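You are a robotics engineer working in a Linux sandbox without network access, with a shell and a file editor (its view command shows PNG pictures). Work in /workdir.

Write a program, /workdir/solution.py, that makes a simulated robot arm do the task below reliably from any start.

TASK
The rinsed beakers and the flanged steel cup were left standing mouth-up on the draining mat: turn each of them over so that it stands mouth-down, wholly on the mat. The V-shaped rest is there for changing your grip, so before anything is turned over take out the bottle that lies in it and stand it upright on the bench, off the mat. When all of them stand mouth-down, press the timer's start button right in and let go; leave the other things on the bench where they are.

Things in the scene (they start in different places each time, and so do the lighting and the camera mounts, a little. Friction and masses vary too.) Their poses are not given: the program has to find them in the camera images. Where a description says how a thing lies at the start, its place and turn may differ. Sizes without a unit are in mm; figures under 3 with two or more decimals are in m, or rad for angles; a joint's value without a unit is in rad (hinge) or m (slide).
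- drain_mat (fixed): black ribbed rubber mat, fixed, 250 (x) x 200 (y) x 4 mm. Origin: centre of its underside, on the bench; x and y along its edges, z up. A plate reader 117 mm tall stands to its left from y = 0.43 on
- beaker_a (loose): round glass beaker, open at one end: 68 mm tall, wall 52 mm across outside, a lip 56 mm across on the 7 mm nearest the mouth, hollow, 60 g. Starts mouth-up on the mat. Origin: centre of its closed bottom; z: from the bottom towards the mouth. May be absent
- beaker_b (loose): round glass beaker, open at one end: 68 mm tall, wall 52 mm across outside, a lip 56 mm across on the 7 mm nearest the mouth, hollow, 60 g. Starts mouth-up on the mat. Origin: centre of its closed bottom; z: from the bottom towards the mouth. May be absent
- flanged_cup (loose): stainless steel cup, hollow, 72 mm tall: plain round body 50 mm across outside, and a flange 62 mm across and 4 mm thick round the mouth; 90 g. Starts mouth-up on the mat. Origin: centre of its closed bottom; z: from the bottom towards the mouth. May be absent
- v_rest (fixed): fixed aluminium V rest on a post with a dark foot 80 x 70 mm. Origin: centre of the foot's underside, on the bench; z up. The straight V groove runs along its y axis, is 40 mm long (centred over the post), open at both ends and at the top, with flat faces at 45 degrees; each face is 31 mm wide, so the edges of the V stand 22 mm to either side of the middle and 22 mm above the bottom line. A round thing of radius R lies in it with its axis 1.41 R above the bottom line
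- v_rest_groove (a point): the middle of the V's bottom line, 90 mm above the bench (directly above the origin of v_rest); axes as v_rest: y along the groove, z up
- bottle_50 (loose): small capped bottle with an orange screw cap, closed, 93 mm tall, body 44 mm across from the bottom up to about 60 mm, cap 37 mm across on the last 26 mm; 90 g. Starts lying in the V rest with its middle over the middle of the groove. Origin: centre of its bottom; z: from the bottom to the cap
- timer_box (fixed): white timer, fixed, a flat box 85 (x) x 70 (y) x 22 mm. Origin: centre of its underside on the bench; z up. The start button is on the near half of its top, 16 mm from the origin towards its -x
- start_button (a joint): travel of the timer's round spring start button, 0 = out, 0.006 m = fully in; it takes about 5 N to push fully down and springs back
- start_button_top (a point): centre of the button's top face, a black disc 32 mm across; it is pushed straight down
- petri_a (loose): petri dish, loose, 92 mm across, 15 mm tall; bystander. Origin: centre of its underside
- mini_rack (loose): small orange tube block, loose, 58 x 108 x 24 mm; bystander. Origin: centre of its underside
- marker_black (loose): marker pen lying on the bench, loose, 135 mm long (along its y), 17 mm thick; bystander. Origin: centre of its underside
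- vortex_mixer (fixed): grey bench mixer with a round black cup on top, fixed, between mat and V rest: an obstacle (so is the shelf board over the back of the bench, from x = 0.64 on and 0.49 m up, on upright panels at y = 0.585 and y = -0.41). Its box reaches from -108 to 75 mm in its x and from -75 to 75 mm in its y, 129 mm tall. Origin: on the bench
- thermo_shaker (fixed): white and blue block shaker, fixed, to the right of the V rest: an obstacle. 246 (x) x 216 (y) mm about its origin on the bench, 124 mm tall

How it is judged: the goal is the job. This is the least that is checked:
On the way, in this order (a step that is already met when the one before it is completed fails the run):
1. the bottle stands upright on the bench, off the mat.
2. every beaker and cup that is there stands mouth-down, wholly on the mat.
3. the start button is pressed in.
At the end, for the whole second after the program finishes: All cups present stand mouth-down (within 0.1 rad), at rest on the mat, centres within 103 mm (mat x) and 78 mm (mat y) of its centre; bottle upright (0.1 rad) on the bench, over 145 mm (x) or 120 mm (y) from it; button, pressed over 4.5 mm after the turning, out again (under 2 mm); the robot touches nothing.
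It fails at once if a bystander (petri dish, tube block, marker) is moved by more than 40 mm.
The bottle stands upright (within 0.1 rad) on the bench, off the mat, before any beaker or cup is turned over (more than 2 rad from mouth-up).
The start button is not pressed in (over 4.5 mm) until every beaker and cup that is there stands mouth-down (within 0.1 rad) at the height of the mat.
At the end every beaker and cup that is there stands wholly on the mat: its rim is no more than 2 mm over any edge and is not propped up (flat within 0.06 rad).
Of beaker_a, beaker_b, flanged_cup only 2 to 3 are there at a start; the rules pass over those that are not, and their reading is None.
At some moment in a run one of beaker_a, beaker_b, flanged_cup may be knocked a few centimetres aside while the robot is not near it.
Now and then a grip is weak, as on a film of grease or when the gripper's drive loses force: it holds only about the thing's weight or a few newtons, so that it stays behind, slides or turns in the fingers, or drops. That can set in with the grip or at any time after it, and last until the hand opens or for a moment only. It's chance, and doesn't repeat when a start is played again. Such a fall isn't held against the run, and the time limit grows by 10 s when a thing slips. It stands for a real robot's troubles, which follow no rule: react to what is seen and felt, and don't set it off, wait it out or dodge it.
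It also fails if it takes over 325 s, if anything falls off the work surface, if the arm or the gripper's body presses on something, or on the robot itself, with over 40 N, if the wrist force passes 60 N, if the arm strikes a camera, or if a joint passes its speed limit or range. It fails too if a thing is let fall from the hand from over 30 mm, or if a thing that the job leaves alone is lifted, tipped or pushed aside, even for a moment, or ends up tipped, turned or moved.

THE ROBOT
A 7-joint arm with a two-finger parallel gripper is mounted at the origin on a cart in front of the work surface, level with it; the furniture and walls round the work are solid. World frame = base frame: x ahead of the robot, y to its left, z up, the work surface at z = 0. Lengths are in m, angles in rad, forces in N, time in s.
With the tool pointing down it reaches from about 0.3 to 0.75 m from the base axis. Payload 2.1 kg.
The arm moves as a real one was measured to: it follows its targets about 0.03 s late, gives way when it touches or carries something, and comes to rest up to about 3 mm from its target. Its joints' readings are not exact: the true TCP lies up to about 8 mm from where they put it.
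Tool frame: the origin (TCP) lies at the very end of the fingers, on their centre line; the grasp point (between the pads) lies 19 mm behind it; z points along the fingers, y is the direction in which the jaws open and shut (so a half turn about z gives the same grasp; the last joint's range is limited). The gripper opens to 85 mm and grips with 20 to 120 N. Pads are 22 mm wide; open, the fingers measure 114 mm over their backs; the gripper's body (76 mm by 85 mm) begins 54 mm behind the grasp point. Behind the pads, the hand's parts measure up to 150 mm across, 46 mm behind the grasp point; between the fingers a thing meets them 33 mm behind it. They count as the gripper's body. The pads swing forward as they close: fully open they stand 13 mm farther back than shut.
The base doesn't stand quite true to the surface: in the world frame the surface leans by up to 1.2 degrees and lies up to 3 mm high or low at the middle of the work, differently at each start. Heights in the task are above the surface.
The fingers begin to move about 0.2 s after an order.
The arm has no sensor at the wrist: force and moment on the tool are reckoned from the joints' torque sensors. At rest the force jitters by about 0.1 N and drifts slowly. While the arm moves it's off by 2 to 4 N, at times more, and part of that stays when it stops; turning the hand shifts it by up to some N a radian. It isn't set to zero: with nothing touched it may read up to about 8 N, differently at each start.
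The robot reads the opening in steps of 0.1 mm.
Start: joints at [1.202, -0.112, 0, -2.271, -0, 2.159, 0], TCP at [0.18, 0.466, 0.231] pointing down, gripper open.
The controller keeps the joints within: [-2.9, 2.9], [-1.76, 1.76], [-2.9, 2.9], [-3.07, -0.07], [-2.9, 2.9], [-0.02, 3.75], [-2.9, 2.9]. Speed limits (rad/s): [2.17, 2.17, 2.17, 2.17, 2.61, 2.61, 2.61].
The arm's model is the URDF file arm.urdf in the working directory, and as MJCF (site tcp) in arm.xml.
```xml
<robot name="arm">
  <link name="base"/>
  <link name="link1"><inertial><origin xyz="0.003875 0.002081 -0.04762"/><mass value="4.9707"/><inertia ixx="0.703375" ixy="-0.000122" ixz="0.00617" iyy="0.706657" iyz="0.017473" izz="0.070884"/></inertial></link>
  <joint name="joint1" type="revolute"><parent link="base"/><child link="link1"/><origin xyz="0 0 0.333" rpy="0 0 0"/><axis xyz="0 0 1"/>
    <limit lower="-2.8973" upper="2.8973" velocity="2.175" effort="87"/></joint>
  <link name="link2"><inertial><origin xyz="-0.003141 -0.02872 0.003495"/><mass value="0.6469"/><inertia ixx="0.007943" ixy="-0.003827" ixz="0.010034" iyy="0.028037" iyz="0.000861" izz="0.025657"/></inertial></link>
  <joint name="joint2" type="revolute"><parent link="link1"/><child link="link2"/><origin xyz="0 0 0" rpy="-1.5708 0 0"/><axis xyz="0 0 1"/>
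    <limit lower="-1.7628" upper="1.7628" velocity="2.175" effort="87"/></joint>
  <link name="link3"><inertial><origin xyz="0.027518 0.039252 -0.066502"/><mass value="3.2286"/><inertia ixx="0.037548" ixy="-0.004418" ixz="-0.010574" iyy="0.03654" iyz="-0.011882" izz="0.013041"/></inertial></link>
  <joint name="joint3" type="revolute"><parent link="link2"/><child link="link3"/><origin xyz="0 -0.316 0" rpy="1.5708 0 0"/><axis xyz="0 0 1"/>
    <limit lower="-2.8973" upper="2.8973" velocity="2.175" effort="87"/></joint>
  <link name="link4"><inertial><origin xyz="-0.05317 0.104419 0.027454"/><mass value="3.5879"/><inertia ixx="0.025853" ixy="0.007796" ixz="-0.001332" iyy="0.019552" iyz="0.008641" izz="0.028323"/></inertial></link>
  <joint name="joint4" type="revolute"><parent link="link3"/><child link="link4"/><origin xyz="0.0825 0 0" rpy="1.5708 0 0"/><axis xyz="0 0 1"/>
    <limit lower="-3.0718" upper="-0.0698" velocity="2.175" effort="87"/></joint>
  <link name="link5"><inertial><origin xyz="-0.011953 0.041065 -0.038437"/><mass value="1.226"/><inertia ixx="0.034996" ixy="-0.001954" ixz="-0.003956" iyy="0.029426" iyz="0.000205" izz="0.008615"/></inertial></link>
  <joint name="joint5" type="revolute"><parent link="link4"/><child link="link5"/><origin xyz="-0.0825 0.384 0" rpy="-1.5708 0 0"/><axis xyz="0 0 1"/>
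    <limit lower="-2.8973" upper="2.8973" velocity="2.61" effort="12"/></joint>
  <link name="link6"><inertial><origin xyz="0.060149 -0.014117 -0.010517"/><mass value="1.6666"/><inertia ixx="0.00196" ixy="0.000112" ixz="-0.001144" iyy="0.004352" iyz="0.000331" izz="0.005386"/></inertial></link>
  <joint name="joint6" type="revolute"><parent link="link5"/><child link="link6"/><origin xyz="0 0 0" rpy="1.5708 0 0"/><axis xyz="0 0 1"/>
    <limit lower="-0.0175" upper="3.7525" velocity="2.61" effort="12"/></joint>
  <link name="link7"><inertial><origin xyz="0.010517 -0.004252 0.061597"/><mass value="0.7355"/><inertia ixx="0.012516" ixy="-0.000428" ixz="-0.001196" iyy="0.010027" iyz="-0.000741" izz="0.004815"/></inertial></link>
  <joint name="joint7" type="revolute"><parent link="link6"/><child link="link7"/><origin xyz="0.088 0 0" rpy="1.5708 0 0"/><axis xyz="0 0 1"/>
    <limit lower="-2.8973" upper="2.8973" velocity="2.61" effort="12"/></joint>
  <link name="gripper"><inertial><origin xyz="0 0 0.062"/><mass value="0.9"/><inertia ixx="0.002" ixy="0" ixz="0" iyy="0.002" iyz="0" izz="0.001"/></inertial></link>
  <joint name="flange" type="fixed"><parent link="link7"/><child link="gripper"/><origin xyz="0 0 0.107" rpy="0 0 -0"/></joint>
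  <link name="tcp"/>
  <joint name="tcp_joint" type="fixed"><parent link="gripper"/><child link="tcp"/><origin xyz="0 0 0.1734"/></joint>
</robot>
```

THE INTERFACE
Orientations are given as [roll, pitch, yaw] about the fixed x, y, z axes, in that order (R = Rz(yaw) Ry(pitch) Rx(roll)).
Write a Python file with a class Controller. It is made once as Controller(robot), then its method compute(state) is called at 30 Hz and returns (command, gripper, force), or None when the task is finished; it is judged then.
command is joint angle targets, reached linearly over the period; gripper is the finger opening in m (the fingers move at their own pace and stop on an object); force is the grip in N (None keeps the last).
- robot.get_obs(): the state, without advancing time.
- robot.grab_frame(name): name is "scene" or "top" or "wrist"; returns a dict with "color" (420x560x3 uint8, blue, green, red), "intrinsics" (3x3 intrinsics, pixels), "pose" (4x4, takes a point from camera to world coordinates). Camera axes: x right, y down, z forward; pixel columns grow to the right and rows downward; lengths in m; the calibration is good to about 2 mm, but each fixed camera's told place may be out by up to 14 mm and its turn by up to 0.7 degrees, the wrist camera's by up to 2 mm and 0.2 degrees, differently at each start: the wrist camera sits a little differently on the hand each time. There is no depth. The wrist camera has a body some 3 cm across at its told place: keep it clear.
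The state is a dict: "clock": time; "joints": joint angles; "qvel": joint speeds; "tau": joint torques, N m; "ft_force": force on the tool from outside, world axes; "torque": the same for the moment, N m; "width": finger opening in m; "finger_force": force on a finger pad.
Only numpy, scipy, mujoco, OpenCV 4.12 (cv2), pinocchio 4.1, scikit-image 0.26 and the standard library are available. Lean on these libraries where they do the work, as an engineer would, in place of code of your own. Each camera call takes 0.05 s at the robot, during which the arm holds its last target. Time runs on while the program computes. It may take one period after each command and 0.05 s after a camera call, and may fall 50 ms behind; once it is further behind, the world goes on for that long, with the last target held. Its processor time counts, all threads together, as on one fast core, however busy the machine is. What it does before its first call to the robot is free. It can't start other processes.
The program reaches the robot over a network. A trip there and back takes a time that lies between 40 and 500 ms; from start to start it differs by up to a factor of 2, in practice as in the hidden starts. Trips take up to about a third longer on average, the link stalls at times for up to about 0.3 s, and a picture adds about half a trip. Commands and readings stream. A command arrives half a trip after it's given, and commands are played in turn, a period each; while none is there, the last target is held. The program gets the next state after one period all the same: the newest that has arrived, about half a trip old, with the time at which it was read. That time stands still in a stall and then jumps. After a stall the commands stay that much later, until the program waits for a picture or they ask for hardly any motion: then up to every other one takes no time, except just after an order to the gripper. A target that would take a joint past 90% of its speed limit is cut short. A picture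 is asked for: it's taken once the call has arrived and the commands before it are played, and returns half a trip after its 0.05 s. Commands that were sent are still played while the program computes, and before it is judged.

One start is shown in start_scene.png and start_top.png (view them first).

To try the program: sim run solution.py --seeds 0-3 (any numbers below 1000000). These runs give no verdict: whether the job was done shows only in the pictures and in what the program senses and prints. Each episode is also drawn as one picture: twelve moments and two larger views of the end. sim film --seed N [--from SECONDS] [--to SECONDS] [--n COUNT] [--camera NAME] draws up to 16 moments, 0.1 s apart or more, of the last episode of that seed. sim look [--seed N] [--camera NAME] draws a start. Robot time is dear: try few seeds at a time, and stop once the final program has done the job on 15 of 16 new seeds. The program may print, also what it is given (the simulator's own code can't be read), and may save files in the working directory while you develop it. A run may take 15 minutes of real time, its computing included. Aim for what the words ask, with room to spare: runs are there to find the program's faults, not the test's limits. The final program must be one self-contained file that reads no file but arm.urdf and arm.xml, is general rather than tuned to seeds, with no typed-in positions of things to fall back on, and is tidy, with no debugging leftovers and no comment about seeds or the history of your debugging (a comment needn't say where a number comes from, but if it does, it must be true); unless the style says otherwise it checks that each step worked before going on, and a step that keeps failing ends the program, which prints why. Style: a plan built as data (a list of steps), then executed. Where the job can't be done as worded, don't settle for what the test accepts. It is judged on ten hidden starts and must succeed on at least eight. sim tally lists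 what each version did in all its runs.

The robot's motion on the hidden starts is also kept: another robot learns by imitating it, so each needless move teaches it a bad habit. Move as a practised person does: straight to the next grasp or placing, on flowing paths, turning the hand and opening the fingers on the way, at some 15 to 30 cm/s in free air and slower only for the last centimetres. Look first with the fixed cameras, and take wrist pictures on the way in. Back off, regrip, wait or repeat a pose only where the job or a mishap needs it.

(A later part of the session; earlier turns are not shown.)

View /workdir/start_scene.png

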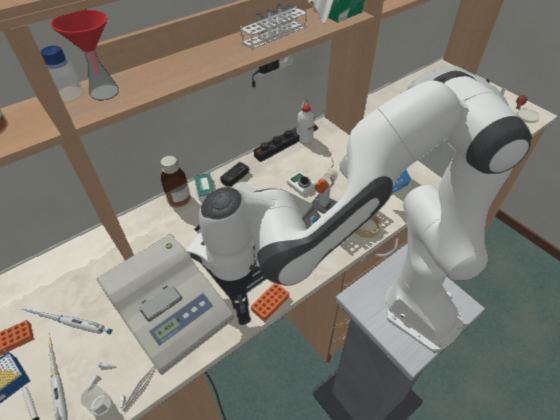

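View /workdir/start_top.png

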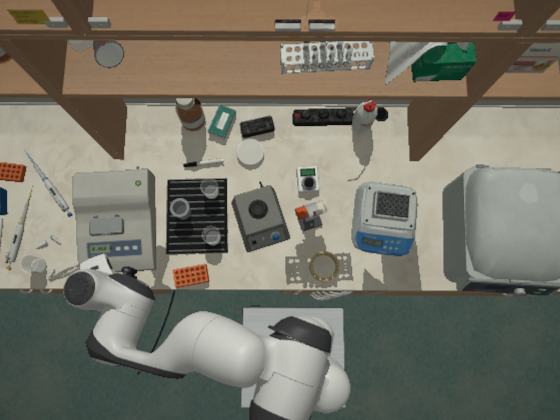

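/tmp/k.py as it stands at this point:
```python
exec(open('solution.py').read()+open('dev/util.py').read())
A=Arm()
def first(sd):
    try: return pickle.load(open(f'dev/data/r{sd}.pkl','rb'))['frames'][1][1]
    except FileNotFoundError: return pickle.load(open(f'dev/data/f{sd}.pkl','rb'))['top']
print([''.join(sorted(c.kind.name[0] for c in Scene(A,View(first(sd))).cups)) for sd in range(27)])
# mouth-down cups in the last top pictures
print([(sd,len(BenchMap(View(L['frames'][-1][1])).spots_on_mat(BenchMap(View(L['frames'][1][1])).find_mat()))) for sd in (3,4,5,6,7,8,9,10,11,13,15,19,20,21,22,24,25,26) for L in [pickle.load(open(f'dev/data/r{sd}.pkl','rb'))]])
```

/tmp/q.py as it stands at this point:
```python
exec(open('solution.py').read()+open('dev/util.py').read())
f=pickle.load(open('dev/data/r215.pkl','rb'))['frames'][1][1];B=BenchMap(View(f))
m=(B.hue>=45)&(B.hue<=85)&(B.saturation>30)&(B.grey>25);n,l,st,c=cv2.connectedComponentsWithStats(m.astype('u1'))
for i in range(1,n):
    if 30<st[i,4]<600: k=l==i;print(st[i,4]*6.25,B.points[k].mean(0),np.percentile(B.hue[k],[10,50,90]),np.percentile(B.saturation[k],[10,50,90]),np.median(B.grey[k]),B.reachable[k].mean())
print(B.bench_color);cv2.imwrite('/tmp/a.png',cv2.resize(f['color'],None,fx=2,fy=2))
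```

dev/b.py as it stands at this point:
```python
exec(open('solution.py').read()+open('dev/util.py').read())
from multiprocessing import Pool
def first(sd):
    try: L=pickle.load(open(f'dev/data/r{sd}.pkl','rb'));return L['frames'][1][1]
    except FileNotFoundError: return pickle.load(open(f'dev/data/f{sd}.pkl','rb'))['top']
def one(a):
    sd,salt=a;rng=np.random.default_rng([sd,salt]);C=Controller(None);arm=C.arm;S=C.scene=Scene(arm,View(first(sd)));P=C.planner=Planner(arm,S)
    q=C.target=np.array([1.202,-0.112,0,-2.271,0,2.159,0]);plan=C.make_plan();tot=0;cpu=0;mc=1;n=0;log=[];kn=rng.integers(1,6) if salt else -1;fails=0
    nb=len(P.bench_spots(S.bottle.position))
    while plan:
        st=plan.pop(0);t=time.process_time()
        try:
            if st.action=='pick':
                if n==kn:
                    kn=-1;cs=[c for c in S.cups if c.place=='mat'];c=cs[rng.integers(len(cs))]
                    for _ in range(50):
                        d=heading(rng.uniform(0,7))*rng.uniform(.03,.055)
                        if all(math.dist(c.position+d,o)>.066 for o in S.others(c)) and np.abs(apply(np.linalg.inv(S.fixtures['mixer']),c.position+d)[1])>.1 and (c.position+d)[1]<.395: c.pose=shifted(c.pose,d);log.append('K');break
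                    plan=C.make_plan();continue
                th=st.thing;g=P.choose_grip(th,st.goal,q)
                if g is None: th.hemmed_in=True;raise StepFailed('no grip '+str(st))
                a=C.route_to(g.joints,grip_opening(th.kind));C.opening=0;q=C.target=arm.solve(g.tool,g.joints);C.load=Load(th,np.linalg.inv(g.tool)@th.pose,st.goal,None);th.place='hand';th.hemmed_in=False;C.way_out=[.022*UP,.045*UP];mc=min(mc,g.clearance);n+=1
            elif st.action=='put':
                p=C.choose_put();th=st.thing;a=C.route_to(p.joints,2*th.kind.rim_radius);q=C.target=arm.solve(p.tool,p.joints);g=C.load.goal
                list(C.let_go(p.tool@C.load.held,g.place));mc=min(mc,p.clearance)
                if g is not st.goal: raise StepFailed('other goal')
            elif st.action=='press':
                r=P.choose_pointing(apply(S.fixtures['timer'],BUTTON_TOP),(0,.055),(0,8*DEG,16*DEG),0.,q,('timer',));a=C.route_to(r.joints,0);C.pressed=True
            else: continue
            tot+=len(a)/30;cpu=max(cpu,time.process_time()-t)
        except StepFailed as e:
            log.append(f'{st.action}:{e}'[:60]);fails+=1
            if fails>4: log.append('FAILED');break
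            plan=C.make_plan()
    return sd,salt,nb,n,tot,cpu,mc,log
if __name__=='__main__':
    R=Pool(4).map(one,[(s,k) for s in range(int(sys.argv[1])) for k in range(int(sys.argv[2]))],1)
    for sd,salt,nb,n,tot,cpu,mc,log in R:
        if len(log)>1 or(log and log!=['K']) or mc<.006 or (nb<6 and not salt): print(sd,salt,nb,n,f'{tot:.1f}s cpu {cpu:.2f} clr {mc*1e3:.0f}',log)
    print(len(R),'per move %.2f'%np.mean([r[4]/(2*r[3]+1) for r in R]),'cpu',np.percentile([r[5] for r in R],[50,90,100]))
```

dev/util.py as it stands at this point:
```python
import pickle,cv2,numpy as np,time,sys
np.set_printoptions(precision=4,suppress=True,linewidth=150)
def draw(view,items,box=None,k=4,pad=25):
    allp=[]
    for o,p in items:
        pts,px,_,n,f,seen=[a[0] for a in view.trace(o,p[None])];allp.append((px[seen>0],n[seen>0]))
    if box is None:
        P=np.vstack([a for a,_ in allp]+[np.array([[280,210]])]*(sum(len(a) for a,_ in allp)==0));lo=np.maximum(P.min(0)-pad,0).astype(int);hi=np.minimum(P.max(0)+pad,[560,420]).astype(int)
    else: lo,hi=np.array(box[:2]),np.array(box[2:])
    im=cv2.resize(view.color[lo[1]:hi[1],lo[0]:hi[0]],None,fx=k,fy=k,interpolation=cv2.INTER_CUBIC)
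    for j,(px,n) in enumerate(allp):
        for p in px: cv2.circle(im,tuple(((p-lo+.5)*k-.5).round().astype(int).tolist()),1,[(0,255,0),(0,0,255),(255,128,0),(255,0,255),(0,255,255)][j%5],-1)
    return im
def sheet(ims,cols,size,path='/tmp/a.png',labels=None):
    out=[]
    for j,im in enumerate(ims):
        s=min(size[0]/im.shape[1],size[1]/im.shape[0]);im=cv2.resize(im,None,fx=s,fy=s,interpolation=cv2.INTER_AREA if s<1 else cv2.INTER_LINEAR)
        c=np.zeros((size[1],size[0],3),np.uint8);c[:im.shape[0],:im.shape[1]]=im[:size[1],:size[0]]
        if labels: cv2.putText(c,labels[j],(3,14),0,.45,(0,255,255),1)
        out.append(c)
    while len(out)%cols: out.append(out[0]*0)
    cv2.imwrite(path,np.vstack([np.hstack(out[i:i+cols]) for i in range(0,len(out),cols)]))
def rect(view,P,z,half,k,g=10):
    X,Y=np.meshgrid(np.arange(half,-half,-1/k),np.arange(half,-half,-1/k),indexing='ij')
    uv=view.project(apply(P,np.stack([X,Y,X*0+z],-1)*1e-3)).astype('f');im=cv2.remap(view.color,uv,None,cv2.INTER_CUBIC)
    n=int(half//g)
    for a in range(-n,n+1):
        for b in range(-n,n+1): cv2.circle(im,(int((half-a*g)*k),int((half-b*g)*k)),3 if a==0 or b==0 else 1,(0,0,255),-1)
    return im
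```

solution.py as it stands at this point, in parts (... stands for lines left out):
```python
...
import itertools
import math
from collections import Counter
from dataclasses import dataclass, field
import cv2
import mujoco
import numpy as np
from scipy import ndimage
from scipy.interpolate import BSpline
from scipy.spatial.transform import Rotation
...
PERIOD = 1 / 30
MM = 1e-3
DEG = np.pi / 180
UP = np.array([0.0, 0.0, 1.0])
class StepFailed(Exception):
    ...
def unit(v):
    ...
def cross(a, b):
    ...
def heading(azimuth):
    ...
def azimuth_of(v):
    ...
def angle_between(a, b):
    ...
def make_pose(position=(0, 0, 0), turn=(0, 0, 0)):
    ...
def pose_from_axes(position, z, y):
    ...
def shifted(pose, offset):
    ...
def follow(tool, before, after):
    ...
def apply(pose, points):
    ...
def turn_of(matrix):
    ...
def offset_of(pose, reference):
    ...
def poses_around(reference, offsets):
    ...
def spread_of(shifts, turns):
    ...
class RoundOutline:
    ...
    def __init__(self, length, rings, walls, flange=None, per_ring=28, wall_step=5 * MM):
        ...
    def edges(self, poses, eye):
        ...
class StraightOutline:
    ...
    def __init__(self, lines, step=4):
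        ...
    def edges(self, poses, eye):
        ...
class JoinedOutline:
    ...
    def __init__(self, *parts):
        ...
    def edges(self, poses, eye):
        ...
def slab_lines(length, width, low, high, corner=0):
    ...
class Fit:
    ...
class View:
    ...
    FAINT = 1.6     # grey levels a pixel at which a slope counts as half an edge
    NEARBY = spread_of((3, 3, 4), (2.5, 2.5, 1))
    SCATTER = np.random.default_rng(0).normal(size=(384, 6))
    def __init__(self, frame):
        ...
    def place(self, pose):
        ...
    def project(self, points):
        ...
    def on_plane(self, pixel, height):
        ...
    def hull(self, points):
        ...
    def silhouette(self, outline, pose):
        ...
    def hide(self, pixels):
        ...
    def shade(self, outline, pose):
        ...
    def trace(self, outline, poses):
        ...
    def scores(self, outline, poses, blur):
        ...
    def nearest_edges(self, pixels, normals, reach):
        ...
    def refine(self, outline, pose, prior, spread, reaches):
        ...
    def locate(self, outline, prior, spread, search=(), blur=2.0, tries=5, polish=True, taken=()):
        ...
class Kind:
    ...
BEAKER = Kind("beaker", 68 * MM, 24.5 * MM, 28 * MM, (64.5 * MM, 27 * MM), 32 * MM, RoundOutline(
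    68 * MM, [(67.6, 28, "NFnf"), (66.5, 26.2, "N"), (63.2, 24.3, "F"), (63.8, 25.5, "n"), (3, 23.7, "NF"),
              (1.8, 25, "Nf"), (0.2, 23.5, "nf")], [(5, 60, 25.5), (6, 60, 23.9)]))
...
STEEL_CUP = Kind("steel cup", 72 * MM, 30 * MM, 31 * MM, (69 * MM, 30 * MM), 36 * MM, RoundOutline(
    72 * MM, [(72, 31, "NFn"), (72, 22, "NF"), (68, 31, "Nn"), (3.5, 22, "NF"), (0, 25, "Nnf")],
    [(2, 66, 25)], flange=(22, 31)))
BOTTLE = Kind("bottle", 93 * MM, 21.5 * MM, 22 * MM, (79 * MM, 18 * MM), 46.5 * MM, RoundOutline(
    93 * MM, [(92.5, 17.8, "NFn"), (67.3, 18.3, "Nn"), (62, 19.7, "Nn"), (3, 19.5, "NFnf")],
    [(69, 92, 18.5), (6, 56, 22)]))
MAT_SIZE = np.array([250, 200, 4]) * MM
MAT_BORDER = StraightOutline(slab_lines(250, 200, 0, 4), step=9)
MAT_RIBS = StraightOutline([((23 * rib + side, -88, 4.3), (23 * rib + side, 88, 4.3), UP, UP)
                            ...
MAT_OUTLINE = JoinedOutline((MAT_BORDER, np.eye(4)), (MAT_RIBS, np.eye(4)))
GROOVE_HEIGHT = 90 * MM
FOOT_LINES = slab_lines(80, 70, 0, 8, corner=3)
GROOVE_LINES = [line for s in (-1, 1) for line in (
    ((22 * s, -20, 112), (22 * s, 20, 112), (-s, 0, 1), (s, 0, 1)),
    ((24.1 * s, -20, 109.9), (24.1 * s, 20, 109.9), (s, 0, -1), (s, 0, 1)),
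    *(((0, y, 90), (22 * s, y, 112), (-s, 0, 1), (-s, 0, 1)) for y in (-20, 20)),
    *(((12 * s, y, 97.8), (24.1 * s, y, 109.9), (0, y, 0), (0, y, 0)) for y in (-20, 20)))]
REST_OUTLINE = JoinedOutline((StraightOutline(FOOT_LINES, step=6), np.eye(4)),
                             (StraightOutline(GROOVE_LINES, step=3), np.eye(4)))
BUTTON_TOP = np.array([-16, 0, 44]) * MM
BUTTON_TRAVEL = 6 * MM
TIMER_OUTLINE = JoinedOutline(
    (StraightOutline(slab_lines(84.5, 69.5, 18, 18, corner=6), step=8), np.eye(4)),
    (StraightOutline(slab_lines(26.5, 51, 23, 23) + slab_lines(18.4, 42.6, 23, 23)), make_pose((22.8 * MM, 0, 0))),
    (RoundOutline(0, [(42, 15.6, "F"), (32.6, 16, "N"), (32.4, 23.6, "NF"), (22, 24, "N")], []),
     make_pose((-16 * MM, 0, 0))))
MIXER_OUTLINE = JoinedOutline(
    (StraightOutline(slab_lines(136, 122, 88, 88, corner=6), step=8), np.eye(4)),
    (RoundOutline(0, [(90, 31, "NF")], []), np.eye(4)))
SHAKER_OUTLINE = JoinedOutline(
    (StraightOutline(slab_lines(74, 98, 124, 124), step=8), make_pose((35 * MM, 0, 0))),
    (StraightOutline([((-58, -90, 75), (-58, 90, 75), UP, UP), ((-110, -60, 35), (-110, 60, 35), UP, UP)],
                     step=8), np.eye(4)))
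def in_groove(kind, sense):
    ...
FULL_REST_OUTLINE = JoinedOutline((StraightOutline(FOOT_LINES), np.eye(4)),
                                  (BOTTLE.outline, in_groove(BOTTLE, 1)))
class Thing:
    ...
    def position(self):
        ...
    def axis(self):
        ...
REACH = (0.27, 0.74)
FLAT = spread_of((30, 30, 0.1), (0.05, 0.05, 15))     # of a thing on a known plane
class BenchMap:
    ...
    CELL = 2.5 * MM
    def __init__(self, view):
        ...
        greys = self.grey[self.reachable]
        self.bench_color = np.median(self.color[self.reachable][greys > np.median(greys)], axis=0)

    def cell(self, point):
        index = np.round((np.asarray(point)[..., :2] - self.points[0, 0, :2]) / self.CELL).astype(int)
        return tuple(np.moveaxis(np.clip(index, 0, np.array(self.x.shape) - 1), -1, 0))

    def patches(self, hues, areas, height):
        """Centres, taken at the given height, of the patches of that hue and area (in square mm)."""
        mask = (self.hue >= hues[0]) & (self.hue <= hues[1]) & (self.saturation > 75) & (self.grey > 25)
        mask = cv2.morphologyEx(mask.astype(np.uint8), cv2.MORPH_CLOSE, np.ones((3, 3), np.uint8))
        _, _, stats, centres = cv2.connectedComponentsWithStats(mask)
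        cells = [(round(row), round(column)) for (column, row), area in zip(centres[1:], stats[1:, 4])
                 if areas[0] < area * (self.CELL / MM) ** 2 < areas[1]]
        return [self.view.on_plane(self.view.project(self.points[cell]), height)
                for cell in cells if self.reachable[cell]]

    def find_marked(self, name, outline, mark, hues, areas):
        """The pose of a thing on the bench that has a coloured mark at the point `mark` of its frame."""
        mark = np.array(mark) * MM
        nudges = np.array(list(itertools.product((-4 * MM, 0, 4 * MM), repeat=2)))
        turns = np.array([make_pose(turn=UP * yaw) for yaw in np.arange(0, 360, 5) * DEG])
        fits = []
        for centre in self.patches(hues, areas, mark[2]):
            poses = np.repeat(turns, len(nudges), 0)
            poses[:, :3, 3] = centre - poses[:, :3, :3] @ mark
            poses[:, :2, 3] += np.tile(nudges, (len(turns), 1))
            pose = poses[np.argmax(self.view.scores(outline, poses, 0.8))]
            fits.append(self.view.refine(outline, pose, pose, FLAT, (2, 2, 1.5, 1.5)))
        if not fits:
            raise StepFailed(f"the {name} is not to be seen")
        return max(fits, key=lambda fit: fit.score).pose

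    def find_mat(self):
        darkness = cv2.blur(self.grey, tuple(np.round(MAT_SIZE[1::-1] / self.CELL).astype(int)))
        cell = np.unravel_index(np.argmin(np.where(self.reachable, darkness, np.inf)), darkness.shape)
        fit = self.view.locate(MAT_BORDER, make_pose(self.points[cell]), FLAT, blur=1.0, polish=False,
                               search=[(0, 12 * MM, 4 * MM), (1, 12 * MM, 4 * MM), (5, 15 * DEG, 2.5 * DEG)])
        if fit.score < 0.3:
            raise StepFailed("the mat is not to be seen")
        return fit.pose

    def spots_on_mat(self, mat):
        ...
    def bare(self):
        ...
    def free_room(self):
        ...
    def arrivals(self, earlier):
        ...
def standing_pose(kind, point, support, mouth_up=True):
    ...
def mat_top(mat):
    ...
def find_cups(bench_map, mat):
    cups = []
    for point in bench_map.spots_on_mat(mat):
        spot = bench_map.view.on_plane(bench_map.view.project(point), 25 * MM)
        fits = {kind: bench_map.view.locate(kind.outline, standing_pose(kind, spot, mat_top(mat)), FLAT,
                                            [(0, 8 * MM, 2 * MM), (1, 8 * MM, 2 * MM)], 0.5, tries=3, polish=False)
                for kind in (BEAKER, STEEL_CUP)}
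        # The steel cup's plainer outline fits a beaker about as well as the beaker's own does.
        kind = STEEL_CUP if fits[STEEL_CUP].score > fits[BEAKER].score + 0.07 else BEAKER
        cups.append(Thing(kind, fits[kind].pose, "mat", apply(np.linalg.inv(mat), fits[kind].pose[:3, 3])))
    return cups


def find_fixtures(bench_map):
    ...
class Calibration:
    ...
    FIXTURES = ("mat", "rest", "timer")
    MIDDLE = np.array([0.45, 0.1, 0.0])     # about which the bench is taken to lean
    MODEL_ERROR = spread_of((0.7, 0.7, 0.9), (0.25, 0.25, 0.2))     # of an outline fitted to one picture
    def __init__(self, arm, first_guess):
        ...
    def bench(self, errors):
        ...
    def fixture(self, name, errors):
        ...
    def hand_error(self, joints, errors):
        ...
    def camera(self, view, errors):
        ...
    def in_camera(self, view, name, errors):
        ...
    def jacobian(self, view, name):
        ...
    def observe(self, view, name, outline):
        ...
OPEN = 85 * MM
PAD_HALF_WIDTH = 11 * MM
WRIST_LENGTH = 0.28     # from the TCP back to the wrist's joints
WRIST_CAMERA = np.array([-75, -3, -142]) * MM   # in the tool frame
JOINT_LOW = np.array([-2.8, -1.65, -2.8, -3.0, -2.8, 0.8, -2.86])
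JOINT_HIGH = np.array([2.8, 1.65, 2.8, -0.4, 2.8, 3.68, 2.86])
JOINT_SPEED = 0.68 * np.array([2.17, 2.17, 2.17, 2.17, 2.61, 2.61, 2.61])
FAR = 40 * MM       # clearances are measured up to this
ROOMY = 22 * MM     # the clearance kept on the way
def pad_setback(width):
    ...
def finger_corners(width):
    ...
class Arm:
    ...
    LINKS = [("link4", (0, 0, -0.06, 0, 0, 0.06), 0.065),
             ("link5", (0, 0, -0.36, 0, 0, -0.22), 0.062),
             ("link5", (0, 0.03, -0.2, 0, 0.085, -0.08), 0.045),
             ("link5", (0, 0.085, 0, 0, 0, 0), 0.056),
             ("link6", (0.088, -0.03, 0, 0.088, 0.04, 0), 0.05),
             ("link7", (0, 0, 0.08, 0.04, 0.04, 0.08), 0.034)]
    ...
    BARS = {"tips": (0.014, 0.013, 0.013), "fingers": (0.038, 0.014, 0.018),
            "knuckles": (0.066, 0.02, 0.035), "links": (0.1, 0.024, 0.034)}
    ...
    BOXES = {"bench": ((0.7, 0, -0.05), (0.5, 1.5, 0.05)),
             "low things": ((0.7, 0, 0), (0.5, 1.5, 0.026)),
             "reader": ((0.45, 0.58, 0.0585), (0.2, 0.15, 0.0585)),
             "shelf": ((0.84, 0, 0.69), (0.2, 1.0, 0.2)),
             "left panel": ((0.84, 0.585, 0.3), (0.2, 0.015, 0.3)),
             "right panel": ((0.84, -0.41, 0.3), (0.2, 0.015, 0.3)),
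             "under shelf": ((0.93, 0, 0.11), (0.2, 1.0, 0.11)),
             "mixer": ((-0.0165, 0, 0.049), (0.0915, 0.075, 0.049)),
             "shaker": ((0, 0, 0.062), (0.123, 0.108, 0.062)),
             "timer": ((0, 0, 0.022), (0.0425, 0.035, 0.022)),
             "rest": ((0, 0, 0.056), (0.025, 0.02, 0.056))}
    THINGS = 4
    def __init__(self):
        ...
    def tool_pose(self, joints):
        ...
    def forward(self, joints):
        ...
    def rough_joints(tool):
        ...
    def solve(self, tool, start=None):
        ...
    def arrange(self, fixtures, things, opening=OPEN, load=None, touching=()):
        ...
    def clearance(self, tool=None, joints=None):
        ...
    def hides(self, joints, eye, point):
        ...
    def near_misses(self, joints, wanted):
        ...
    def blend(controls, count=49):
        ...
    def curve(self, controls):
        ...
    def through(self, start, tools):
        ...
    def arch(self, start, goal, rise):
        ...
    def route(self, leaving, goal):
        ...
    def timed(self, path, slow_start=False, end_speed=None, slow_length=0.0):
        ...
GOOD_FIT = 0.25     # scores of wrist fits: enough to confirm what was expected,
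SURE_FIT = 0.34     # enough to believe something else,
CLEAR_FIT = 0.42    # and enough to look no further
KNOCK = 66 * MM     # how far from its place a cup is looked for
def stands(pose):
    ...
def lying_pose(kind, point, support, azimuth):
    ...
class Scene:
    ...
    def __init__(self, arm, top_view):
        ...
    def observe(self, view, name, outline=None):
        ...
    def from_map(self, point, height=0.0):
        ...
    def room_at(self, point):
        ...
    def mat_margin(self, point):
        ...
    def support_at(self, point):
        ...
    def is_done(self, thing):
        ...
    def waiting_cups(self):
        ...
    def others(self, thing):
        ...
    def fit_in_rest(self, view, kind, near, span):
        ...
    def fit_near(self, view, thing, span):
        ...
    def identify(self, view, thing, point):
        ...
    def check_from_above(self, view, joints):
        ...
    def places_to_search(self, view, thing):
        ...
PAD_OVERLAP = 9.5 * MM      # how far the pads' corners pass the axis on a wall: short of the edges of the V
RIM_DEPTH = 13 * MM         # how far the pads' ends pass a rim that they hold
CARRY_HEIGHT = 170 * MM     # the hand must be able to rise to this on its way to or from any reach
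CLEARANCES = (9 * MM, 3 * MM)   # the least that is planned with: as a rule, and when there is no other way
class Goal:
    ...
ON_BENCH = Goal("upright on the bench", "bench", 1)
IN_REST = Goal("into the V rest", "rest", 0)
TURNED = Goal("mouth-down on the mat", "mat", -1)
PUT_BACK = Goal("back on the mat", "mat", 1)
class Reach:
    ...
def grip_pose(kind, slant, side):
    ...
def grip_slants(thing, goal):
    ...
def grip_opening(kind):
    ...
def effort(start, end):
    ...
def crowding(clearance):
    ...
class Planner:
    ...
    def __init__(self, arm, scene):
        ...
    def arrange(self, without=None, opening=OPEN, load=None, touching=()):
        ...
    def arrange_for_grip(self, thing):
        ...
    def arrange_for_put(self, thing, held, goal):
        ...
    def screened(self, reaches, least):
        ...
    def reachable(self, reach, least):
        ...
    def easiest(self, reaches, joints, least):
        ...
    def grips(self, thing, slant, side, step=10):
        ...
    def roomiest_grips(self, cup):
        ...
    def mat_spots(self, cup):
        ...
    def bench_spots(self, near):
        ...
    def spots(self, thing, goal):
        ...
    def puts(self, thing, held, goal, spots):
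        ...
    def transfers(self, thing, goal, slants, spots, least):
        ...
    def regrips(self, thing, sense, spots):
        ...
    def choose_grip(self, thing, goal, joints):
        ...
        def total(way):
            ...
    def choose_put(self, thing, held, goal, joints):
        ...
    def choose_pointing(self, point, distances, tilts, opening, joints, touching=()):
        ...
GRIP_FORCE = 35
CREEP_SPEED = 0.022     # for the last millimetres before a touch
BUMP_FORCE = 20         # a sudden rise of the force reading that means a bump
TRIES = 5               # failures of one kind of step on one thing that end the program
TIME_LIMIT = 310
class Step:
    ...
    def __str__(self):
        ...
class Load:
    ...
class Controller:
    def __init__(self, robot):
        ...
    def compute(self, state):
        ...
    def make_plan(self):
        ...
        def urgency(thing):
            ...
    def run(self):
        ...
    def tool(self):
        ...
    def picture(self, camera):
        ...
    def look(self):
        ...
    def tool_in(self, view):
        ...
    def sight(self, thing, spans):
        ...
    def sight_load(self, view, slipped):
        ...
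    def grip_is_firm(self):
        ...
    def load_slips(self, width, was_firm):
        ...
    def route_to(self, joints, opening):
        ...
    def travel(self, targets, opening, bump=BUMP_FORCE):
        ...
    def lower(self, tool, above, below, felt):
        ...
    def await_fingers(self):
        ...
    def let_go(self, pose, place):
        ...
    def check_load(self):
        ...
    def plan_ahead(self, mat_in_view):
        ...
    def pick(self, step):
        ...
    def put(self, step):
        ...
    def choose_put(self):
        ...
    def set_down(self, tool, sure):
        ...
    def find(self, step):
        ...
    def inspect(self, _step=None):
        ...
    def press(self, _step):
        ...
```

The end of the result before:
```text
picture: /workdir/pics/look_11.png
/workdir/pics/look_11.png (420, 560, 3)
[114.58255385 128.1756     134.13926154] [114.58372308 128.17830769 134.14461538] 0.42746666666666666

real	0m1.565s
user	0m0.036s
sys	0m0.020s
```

```bash
cd /workdir && mkdir -p dev/looks && for s in $(seq 1000 1099); do f=$(sim look --seed $s --camera top | grep -o '/.*png'); mv $f dev/looks/$s.png; done
cat > dev/survey.py <<'P'
exec(open('solution.py').read()+open('dev/util.py').read())
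import glob
ref=pickle.load(open('dev/data/r3.pkl','rb'))['frames'][1][1];K=ref['intrinsics'];sift=cv2.SIFT_create()
mask=np.zeros((420,560),'u1');mask[85:290]=1
k0,d0=sift.detectAndCompute(ref['color'],mask);rv=View(ref)
def frame(p):
    im=cv2.imread(p);k,d=sift.detectAndCompute(im,mask);m=[a for a,b in cv2.BFMatcher().knnMatch(d0,d,2) if a.distance<.8*b.distance]
    A,_=cv2.estimateAffinePartial2D(np.float32([k0[x.queryIdx].pt for x in m]),np.float32([k[x.trainIdx].pt for x in m]),ransacReprojThreshold=3)
    px=np.float32([(x,y) for x in (150,280,400) for y in (130,210,280)]);X=np.array([rv.on_plane(q,.03) for q in px]);T=np.linalg.inv(ref['pose'])
    _,r,t=cv2.solvePnP(X,px@A[:,:2].T+A[:,2],K,None,cv2.Rodrigues(T[:3,:3])[0],T[:3,3].reshape(3,1).copy(),True)
    return dict(color=im,intrinsics=K,pose=np.linalg.inv(make_pose(t.ravel(),r.ravel())))
if __name__=='__main__':
  A=Arm();R={};F={}
  for p in sorted(glob.glob('dev/looks/*.png')):
    f=F[p[-8:-4]]=frame(p);v=View(f)
    try: S=Scene(A,v)
    except StepFailed as e: print(p,e);continue
    v=View(f);O=dict(mat=MAT_BORDER,rest=FULL_REST_OUTLINE,timer=TIMER_OUTLINE,mixer=MIXER_OUTLINE,shaker=SHAKER_OUTLINE)
    R[p[-8:-4]]={n:(v.refine(O[n],P,P,FLAT,(1.5,)).score,*P[:2,3],azimuth_of(P[:3,0])/DEG) for n,P in S.as_mapped.items()}
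    ks=''.join(sorted(c.kind.name[0] for c in S.cups))
    if ks not in('bb','bs','bbs'): print(p,ks)
  pickle.dump(F,open('dev/data/looks.pkl','wb'))
  for n in O:
    a=np.array([r[n] for r in R.values()]);print(n,'score',np.sort(a[:,0])[[0,1,2,len(a)//2]].round(2),[list(R)[i] for i in np.argsort(a[:,0])[:2]],'x',a[:,1].min().round(2),a[:,1].max().round(2),'y',a[:,2].min().round(2),a[:,2].max().round(2),'yaw',np.sort(a[:,3])[[0,1,-2,-1]].round())
P
python3 dev/survey.py
```

```text
dev/looks/1017.png the timer is not to be seen
dev/looks/1031.png the timer is not to be seen
dev/looks/1081.png the timer is not to be seen
dev/looks/1098.png the timer is not to be seen
mat score [0.79 0.81 0.81 0.87] ['1048', '1073'] x 0.43 0.48 y 0.3 0.31 yaw [-3. -3.  4.  4.]
rest score [0.44 0.44 0.45 0.53] ['1029', '1023'] x 0.41 0.56 y -0.15 -0.03 yaw [-29. -26.  23.  25.]
timer score [0.48 0.49 0.5  0.57] ['1037', '1009'] x 0.49 0.59 y -0.14 0.13 yaw [-22. -20.  17.  20.]
mixer score [0.64 0.69 0.69 0.73] ['1063', '1015'] x 0.45 0.45 y 0.09 0.1 yaw [18. 18. 19. 19.]
shaker score [0.65 0.65 0.65 0.69] ['1014', '1087'] x 0.42 0.43 y -0.31 -0.31 yaw [-8. -7. -7. -7.]
```

```bash
cd /workdir && python3 - <<'P'
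def sub(p,a,b):
    s=open(p).read();assert a in s,(p,a);open(p,'w').write(s.replace(a,b))
p='dev/p3_things.py'
sub(p,"def patches(self, hues, areas, height):","def patches(self, hues, saturation, areas, height):")
sub(p,"(self.saturation > 75)","(self.saturation > saturation)")
s=open(p).read();i=s.index("        fits = []\n        for centre in self.patches");j=s.index("    def find_mat(")
s=s[:i]+'''        for saturation in (75, 45, 22):     # glare can make the mark pale
            fits = []
            for centre in self.patches(hues, saturation, areas, mark[2]):
                poses = np.repeat(turns, len(nudges), 0)
                poses[:, :3, 3] = centre - poses[:, :3, :3] @ mark
                poses[:, :2, 3] += np.tile(nudges, (len(turns), 1))
                pose = poses[np.argmax(self.view.scores(outline, poses, 0.8))]
                fits.append(self.view.refine(outline, pose, pose, FLAT, (2, 2, 1.5, 1.5)))
            if any(fit.score > 0.3 for fit in fits):
                return max(fits, key=lambda fit: fit.score).pose
        raise StepFailed(f"the {name} is not to be seen")

'''+s[j:]
open(p,'w').write(s)
P
cat dev/p[1-6]_*.py > solution.py; for s in $(seq 1100 1199); do f=$(sim look --seed $s --camera top | grep -o '/.*png'); mv $f dev/looks/$s.png; done; python3 dev/survey.py
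sed -i "s/^def first(sd):/LK=pickle.load(open('dev\/data\/looks.pkl','rb'))\ndef first(sd):\n    if sd>=1000: return LK[str(sd)]/; s/for s in range(int(sys.argv\[1\]))/for s in range(1000,1000+int(sys.argv[1]))/" dev/b.py; OMP_NUM_THREADS=1 OPENBLAS_NUM_THREADS=1 python3 dev/b.py 200 3
```

```text
dev/looks/1104.png 4 cups are seen on the mat, not 2 or 3
mat score [0.76 0.79 0.8  0.87] ['1127', '1048'] x 0.43 0.49 y 0.3 0.31 yaw [-3. -3.  4.  4.]
rest score [0.36 0.43 0.44 0.53] ['1157', '1169'] x 0.41 0.56 y -0.15 -0.02 yaw [-29. -28.  26.  28.]
timer score [0.44 0.47 0.48 0.57] ['1168', '1142'] x 0.47 0.59 y -0.14 0.13 yaw [-24. -22.  17.  20.]
mixer score [0.64 0.65 0.68 0.73] ['1063', '1127'] x 0.45 0.45 y 0.09 0.1 yaw [18. 18. 19. 19.]
shaker score [0.47 0.65 0.65 0.69] ['1031', '1014'] x 0.42 0.43 y -0.34 -0.31 yaw [-8. -8. -6. -5.]
multiprocessing.pool.RemoteTraceback: 
"""
Traceback (most recent call last):
  File "/workdir/dev/b.py", line 9, in one
    sd,salt=a;rng=np.random.default_rng([sd,salt]);C=Controller(None);arm=C.arm;S=C.scene=Scene(arm,View(first(sd)));P=C.planner=Planner(arm,S)
                                                                                          ~~~~~^^^^^^^^^^^^^^^^^^^^^
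  File "<string>", line 952, in __init__
StepFailed: 4 cups are seen on the mat, not 2 or 3
"""

The above exception was the direct cause of the following exception:

Traceback (most recent call last):
  File "/workdir/dev/b.py", line 39, in <module>
    R=Pool(4).map(one,[(s,k) for s in range(1000,1000+int(sys.argv[1])) for k in range(int(sys.argv[2]))],1)
StepFailed: 4 cups are seen on the mat, not 2 or 3
```

```bash
cd /workdir && cat > /tmp/u.py <<'P'
exec(open('solution.py').read()+open('dev/util.py').read())
F=pickle.load(open('dev/data/looks.pkl','rb'));R=[];miss=[]
for k,f in F.items():
    B=BenchMap(View(f));mat=B.find_mat();v=B.view;cups=find_cups(B,mat)
    for c in cups: R.append((round(v.refine(c.kind.outline,c.pose,c.pose,FLAT,(1.5,)).score,2),k,c.kind.name[0],*(c.home[:2]*1e3).round()))
    o=v.locate(BEAKER.outline,standing_pose(BEAKER,mat[:3,3],mat_top(mat)),FLAT,[(0,.09,.003),(1,.066,.003)],.6,5,False,[c.position for c in cups]);miss.append((round(o.score,2),k))
print(len(R),[tuple(map(str,r)) for r in sorted(R)[:8]]);print(sorted(miss)[-5:])
ims=[];lab=[]
for k in ['1104','1031','1157']+[r[1] for r in sorted(R)[1:3]]+[sorted(miss)[-1][1]]:
    B=BenchMap(View(F[k]));fx=find_fixtures(B);O=dict(rest=FULL_REST_OUTLINE,shaker=SHAKER_OUTLINE)
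    ims.append(draw(B.view,[(O[n],fx[n]) for n in O]+[(c.kind.outline,c.pose) for c in find_cups(B,fx['mat'])],(130,130,440,280),3));lab.append(k)
sheet(ims,2,(930,450),'/tmp/a.png',lab)
P
python3 /tmp/u.py
```

View /tmp/a.png

```text
500 [('0.16', '1104', 'b', '-103.0', '64.0'), ('0.37', '1087', 'b', '-6.0', '49.0'), ('0.37', '1087', 'b', '87.0', '-43.0'), ('0.37', '1136', 'b', '89.0', '-57.0'), ('0.38', '1028', 'b', '84.0', '-54.0'), ('0.38', '1125', 'b', '80.0', '-61.0'), ('0.38', '1149', 'b', '-86.0', '-44.0'), ('0.4', '1067', 'b', '-2.0', '33.0')]
[(0.25, '1171'), (0.26, '1058'), (0.26, '1105'), (0.26, '1187'), (0.28, '1120')]
```

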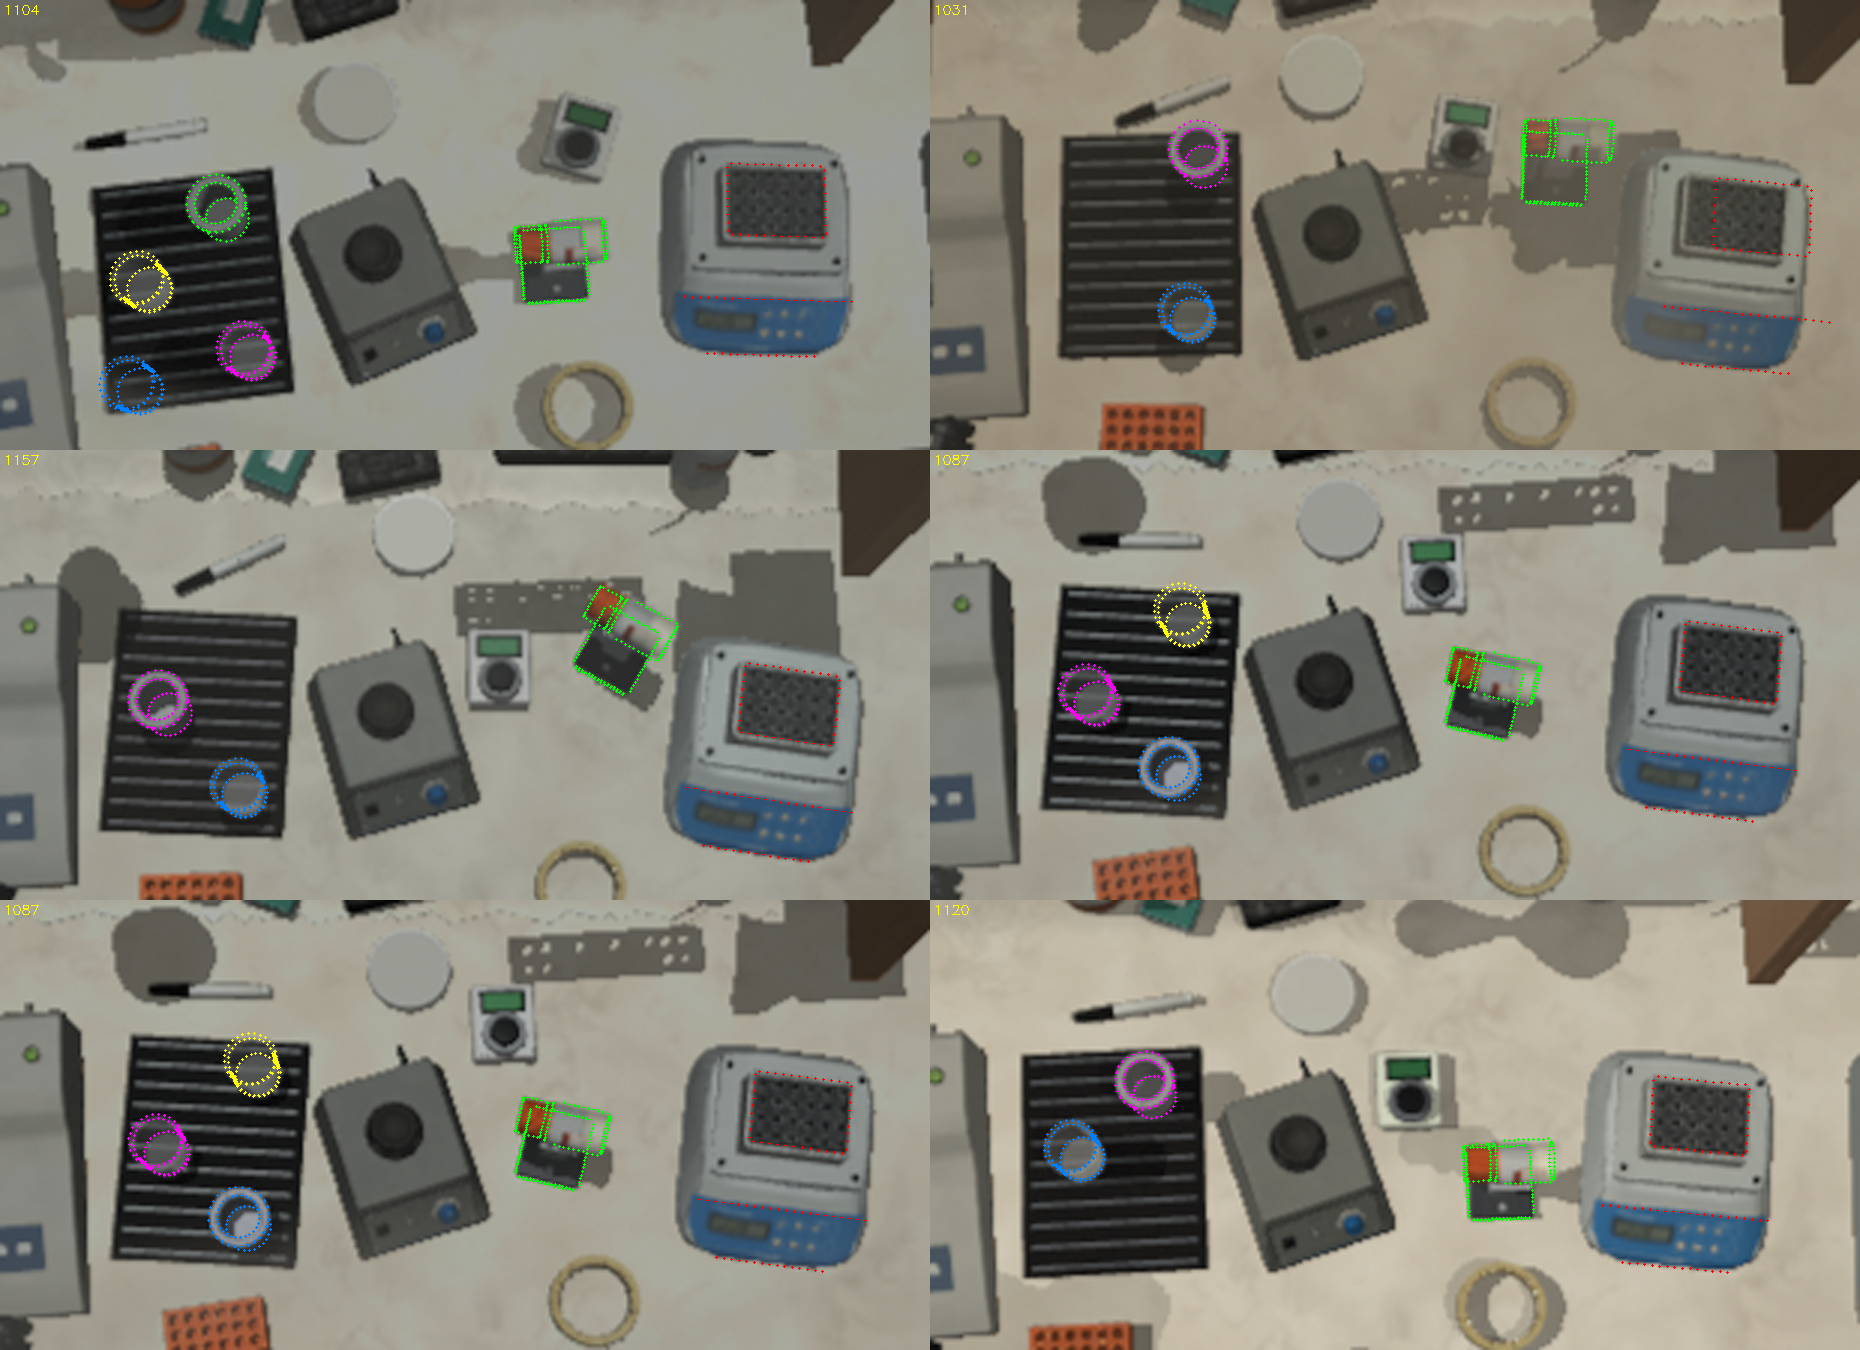

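```bash
cd /workdir && python3 - <<'P'
def sub(p,a,b):
    s=open(p).read();assert a in s,(p,a);open(p,'w').write(s.replace(a,b))
p='dev/p3_things.py'
s=open(p).read();i=s.index("        for saturation in (75, 45, 22):");j=s.index("    def find_mat(")
s=s[:i]+'''        best = Fit(np.eye(4))
        for saturation in (75, 45, 22):     # glare can make the mark pale
            for centre in self.patches(hues, saturation, areas, mark[2]):
                poses = np.repeat(turns, len(nudges), 0)
                poses[:, :3, 3] = centre - poses[:, :3, :3] @ mark
                poses[:, :2, 3] += np.tile(nudges, (len(turns), 1))
                pose = poses[np.argmax(self.view.scores(outline, poses, 0.8))]
                fit = self.view.refine(outline, pose, pose, FLAT, (2, 2, 1.5, 1.5))
                best = max(best, fit, key=lambda fit: fit.score)
            if best.score > 0.52:
                break
        if best.score < 0.27:
            raise StepFailed(f"the {name} is not to be seen")
        return best.pose

'''+s[j:]
open(p,'w').write(s)
sub(p,'''        cups.append(Thing(kind, fits[kind].pose, "mat", apply(np.linalg.inv(mat), fits[kind].pose[:3, 3])))
''','''        if fits[kind].score > 0.27:
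            cups.append(Thing(kind, fits[kind].pose, "mat", apply(np.linalg.inv(mat), fits[kind].pose[:3, 3])))
''')
P
cat dev/p[1-6]_*.py > solution.py; python3 dev/survey.py; python3 - <<'P'
exec(open('solution.py').read()+open('dev/util.py').read())
f=pickle.load(open('dev/data/looks.pkl','rb'))['1104'];B=BenchMap(View(f));m=B.find_mat();print(m[:2,3],azimuth_of(m[:3,0])/DEG,B.view.refine(MAT_BORDER,m,m,FLAT,(1.5,)).score,f['pose'][:3,3],[apply(np.linalg.inv(m),p) for p in B.spots_on_mat(m)])
P
```

```text
mat score [0.76 0.79 0.8  0.87] ['1127', '1048'] x 0.43 0.49 y 0.3 0.31 yaw [-3. -3.  4.  4.]
rest score [0.36 0.43 0.44 0.53] ['1157', '1169'] x 0.39 0.56 y -0.15 0.24 yaw [-89. -28.  26.  28.]
timer score [0.44 0.47 0.48 0.57] ['1168', '1142'] x 0.47 0.59 y -0.14 0.13 yaw [-24. -23.  17.  20.]
mixer score [0.64 0.65 0.68 0.73] ['1063', '1127'] x 0.45 0.45 y 0.09 0.1 yaw [18. 18. 19. 19.]
shaker score [0.65 0.65 0.65 0.69] ['1014', '1087'] x 0.42 0.43 y -0.31 -0.31 yaw [-8. -8. -7. -6.]
[0.4461 0.2961] 1.8772162641427037 0.8421187175110262 [0.1282 0.0391 1.5917] [array([-0.1086,  0.0775, -0.    ]), array([-0.0729, -0.0538,  0.    ]), array([ 0.0107,  0.0535, -0.    ]), array([ 0.0802, -0.0388, -0.    ])]
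```

```bash
cd /workdir && python3 - <<'P'
exec(open('solution.py').read()+open('dev/util.py').read())
F=pickle.load(open('dev/data/looks.pkl','rb'));log=[];orf=View.refine
def rf(s,*a): f=orf(s,*a);log.append(f);return f
View.refine=rf;bad=[]
for k,f in F.items():
    B=BenchMap(View(f));log.clear();B.find_marked("bottle", FULL_REST_OUTLINE, (0, 31, 128), (3,16), (600, 2600))
    bad+=[(round(x.score,2),k,round(log[0].score,2),i) for i,x in enumerate(log) if not(-.17<x.pose[1,3]<0 and .39<x.pose[0,3]<.58 and abs(azimuth_of(x.pose[:3,0]))<.6)]
print(len(bad),sorted(bad)[-8:],[b for b in bad if b[3]==0])
P
```

```text
2 [(0.41, '1127', 0.52, 4), (0.53, '1127', 0.52, 2)] []
```

```bash
cd /workdir && python3 - <<'P'
def sub(p,a,b):
    s=open(p).read();assert a in s,(p,a);open(p,'w').write(s.replace(a,b))
p='dev/p3_things.py'
sub(p,'''        for saturation in (75, 45, 22):     # glare can make the mark pale
''','''        # Glare can make the mark pale; but a pale patch is more easily something else, and must fit better.
        for saturation, doubt in ((75, 0), (45, 0.12), (22, 0.18)):
''')
sub(p,'''                best = max(best, fit, key=lambda fit: fit.score)
            if best.score > 0.52:
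''','''                best = max(best, Fit(fit.pose, fit.score - doubt), key=lambda fit: fit.score)
            if best.score > 0.5:
''')
sub(p,"if best.score < 0.27:","if best.score < 0.24:")
P
cat dev/p[1-6]_*.py > solution.py; python3 dev/survey.py; python3 /tmp/k.py | head -1; OMP_NUM_THREADS=1 OPENBLAS_NUM_THREADS=1 python3 dev/b.py 200 3
```

```text
mat score [0.76 0.79 0.8  0.87] ['1127', '1048'] x 0.43 0.49 y 0.3 0.31 yaw [-3. -3.  4.  4.]
rest score [0.36 0.43 0.44 0.53] ['1157', '1169'] x 0.41 0.56 y -0.15 -0.02 yaw [-29. -28.  26.  28.]
timer score [0.44 0.47 0.48 0.57] ['1168', '1142'] x 0.47 0.59 y -0.14 0.13 yaw [-24. -23.  17.  20.]
mixer score [0.64 0.65 0.68 0.73] ['1063', '1127'] x 0.45 0.45 y 0.09 0.1 yaw [18. 18. 19. 19.]
shaker score [0.65 0.65 0.65 0.69] ['1014', '1087'] x 0.42 0.43 y -0.31 -0.31 yaw [-8. -8. -7. -6.]
['bb', 'bs', 'bb', 'bbs', 'bbs', 'bbs', 'bbs', 'bbs', 'bs', 'bbs', 'bb', 'bbs', 'bb', 'bbs', 'bbs', 'bbs', 'bbs', 'bs', 'bbs', 'bbs', 'bs', 'bs', 'bs', 'bs', 'bbs', 'bb', 'bbs']
1106 0 14 7 38.1s cpu 0.70 clr 5 []
1106 1 14 7 39.1s cpu 0.87 clr 5 ['K']
1106 2 14 7 37.6s cpu 0.68 clr 5 ['K']
1143 0 14 6 17.9s cpu 0.13 clr 25 ['pick:no grip pick beaker (mouth-down on the mat)', 'pick:no grip pick beaker (mouth-down on the mat)', 'pick:no grip pick beaker (mouth-down on the mat)', 'pick:no grip pick beaker (mouth-down on the mat)', 'pick:no grip pick beaker (mouth-down on the mat)', 'FAILED']
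1143 1 14 6 17.9s cpu 0.13 clr 25 ['pick:no grip pick beaker (mouth-down on the mat)', 'pick:no grip pick beaker (mouth-down on the mat)', 'pick:no grip pick beaker (mouth-down on the mat)', 'K', 'pick:no grip pick beaker (mouth-down on the mat)', 'pick:no grip pick beaker (mouth-down on the mat)', 'FAILED']
1143 2 14 6 17.9s cpu 0.13 clr 25 ['pick:no grip pick beaker (mouth-down on the mat)', 'pick:no grip pick beaker (mouth-down on the mat)', 'pick:no grip pick beaker (mouth-down on the mat)', 'K', 'pick:no grip pick beaker (mouth-down on the mat)', 'pick:no grip pick beaker (mouth-down on the mat)', 'FAILED']
600 per move 2.39 cpu [0.1438 0.2218 0.8669]
```

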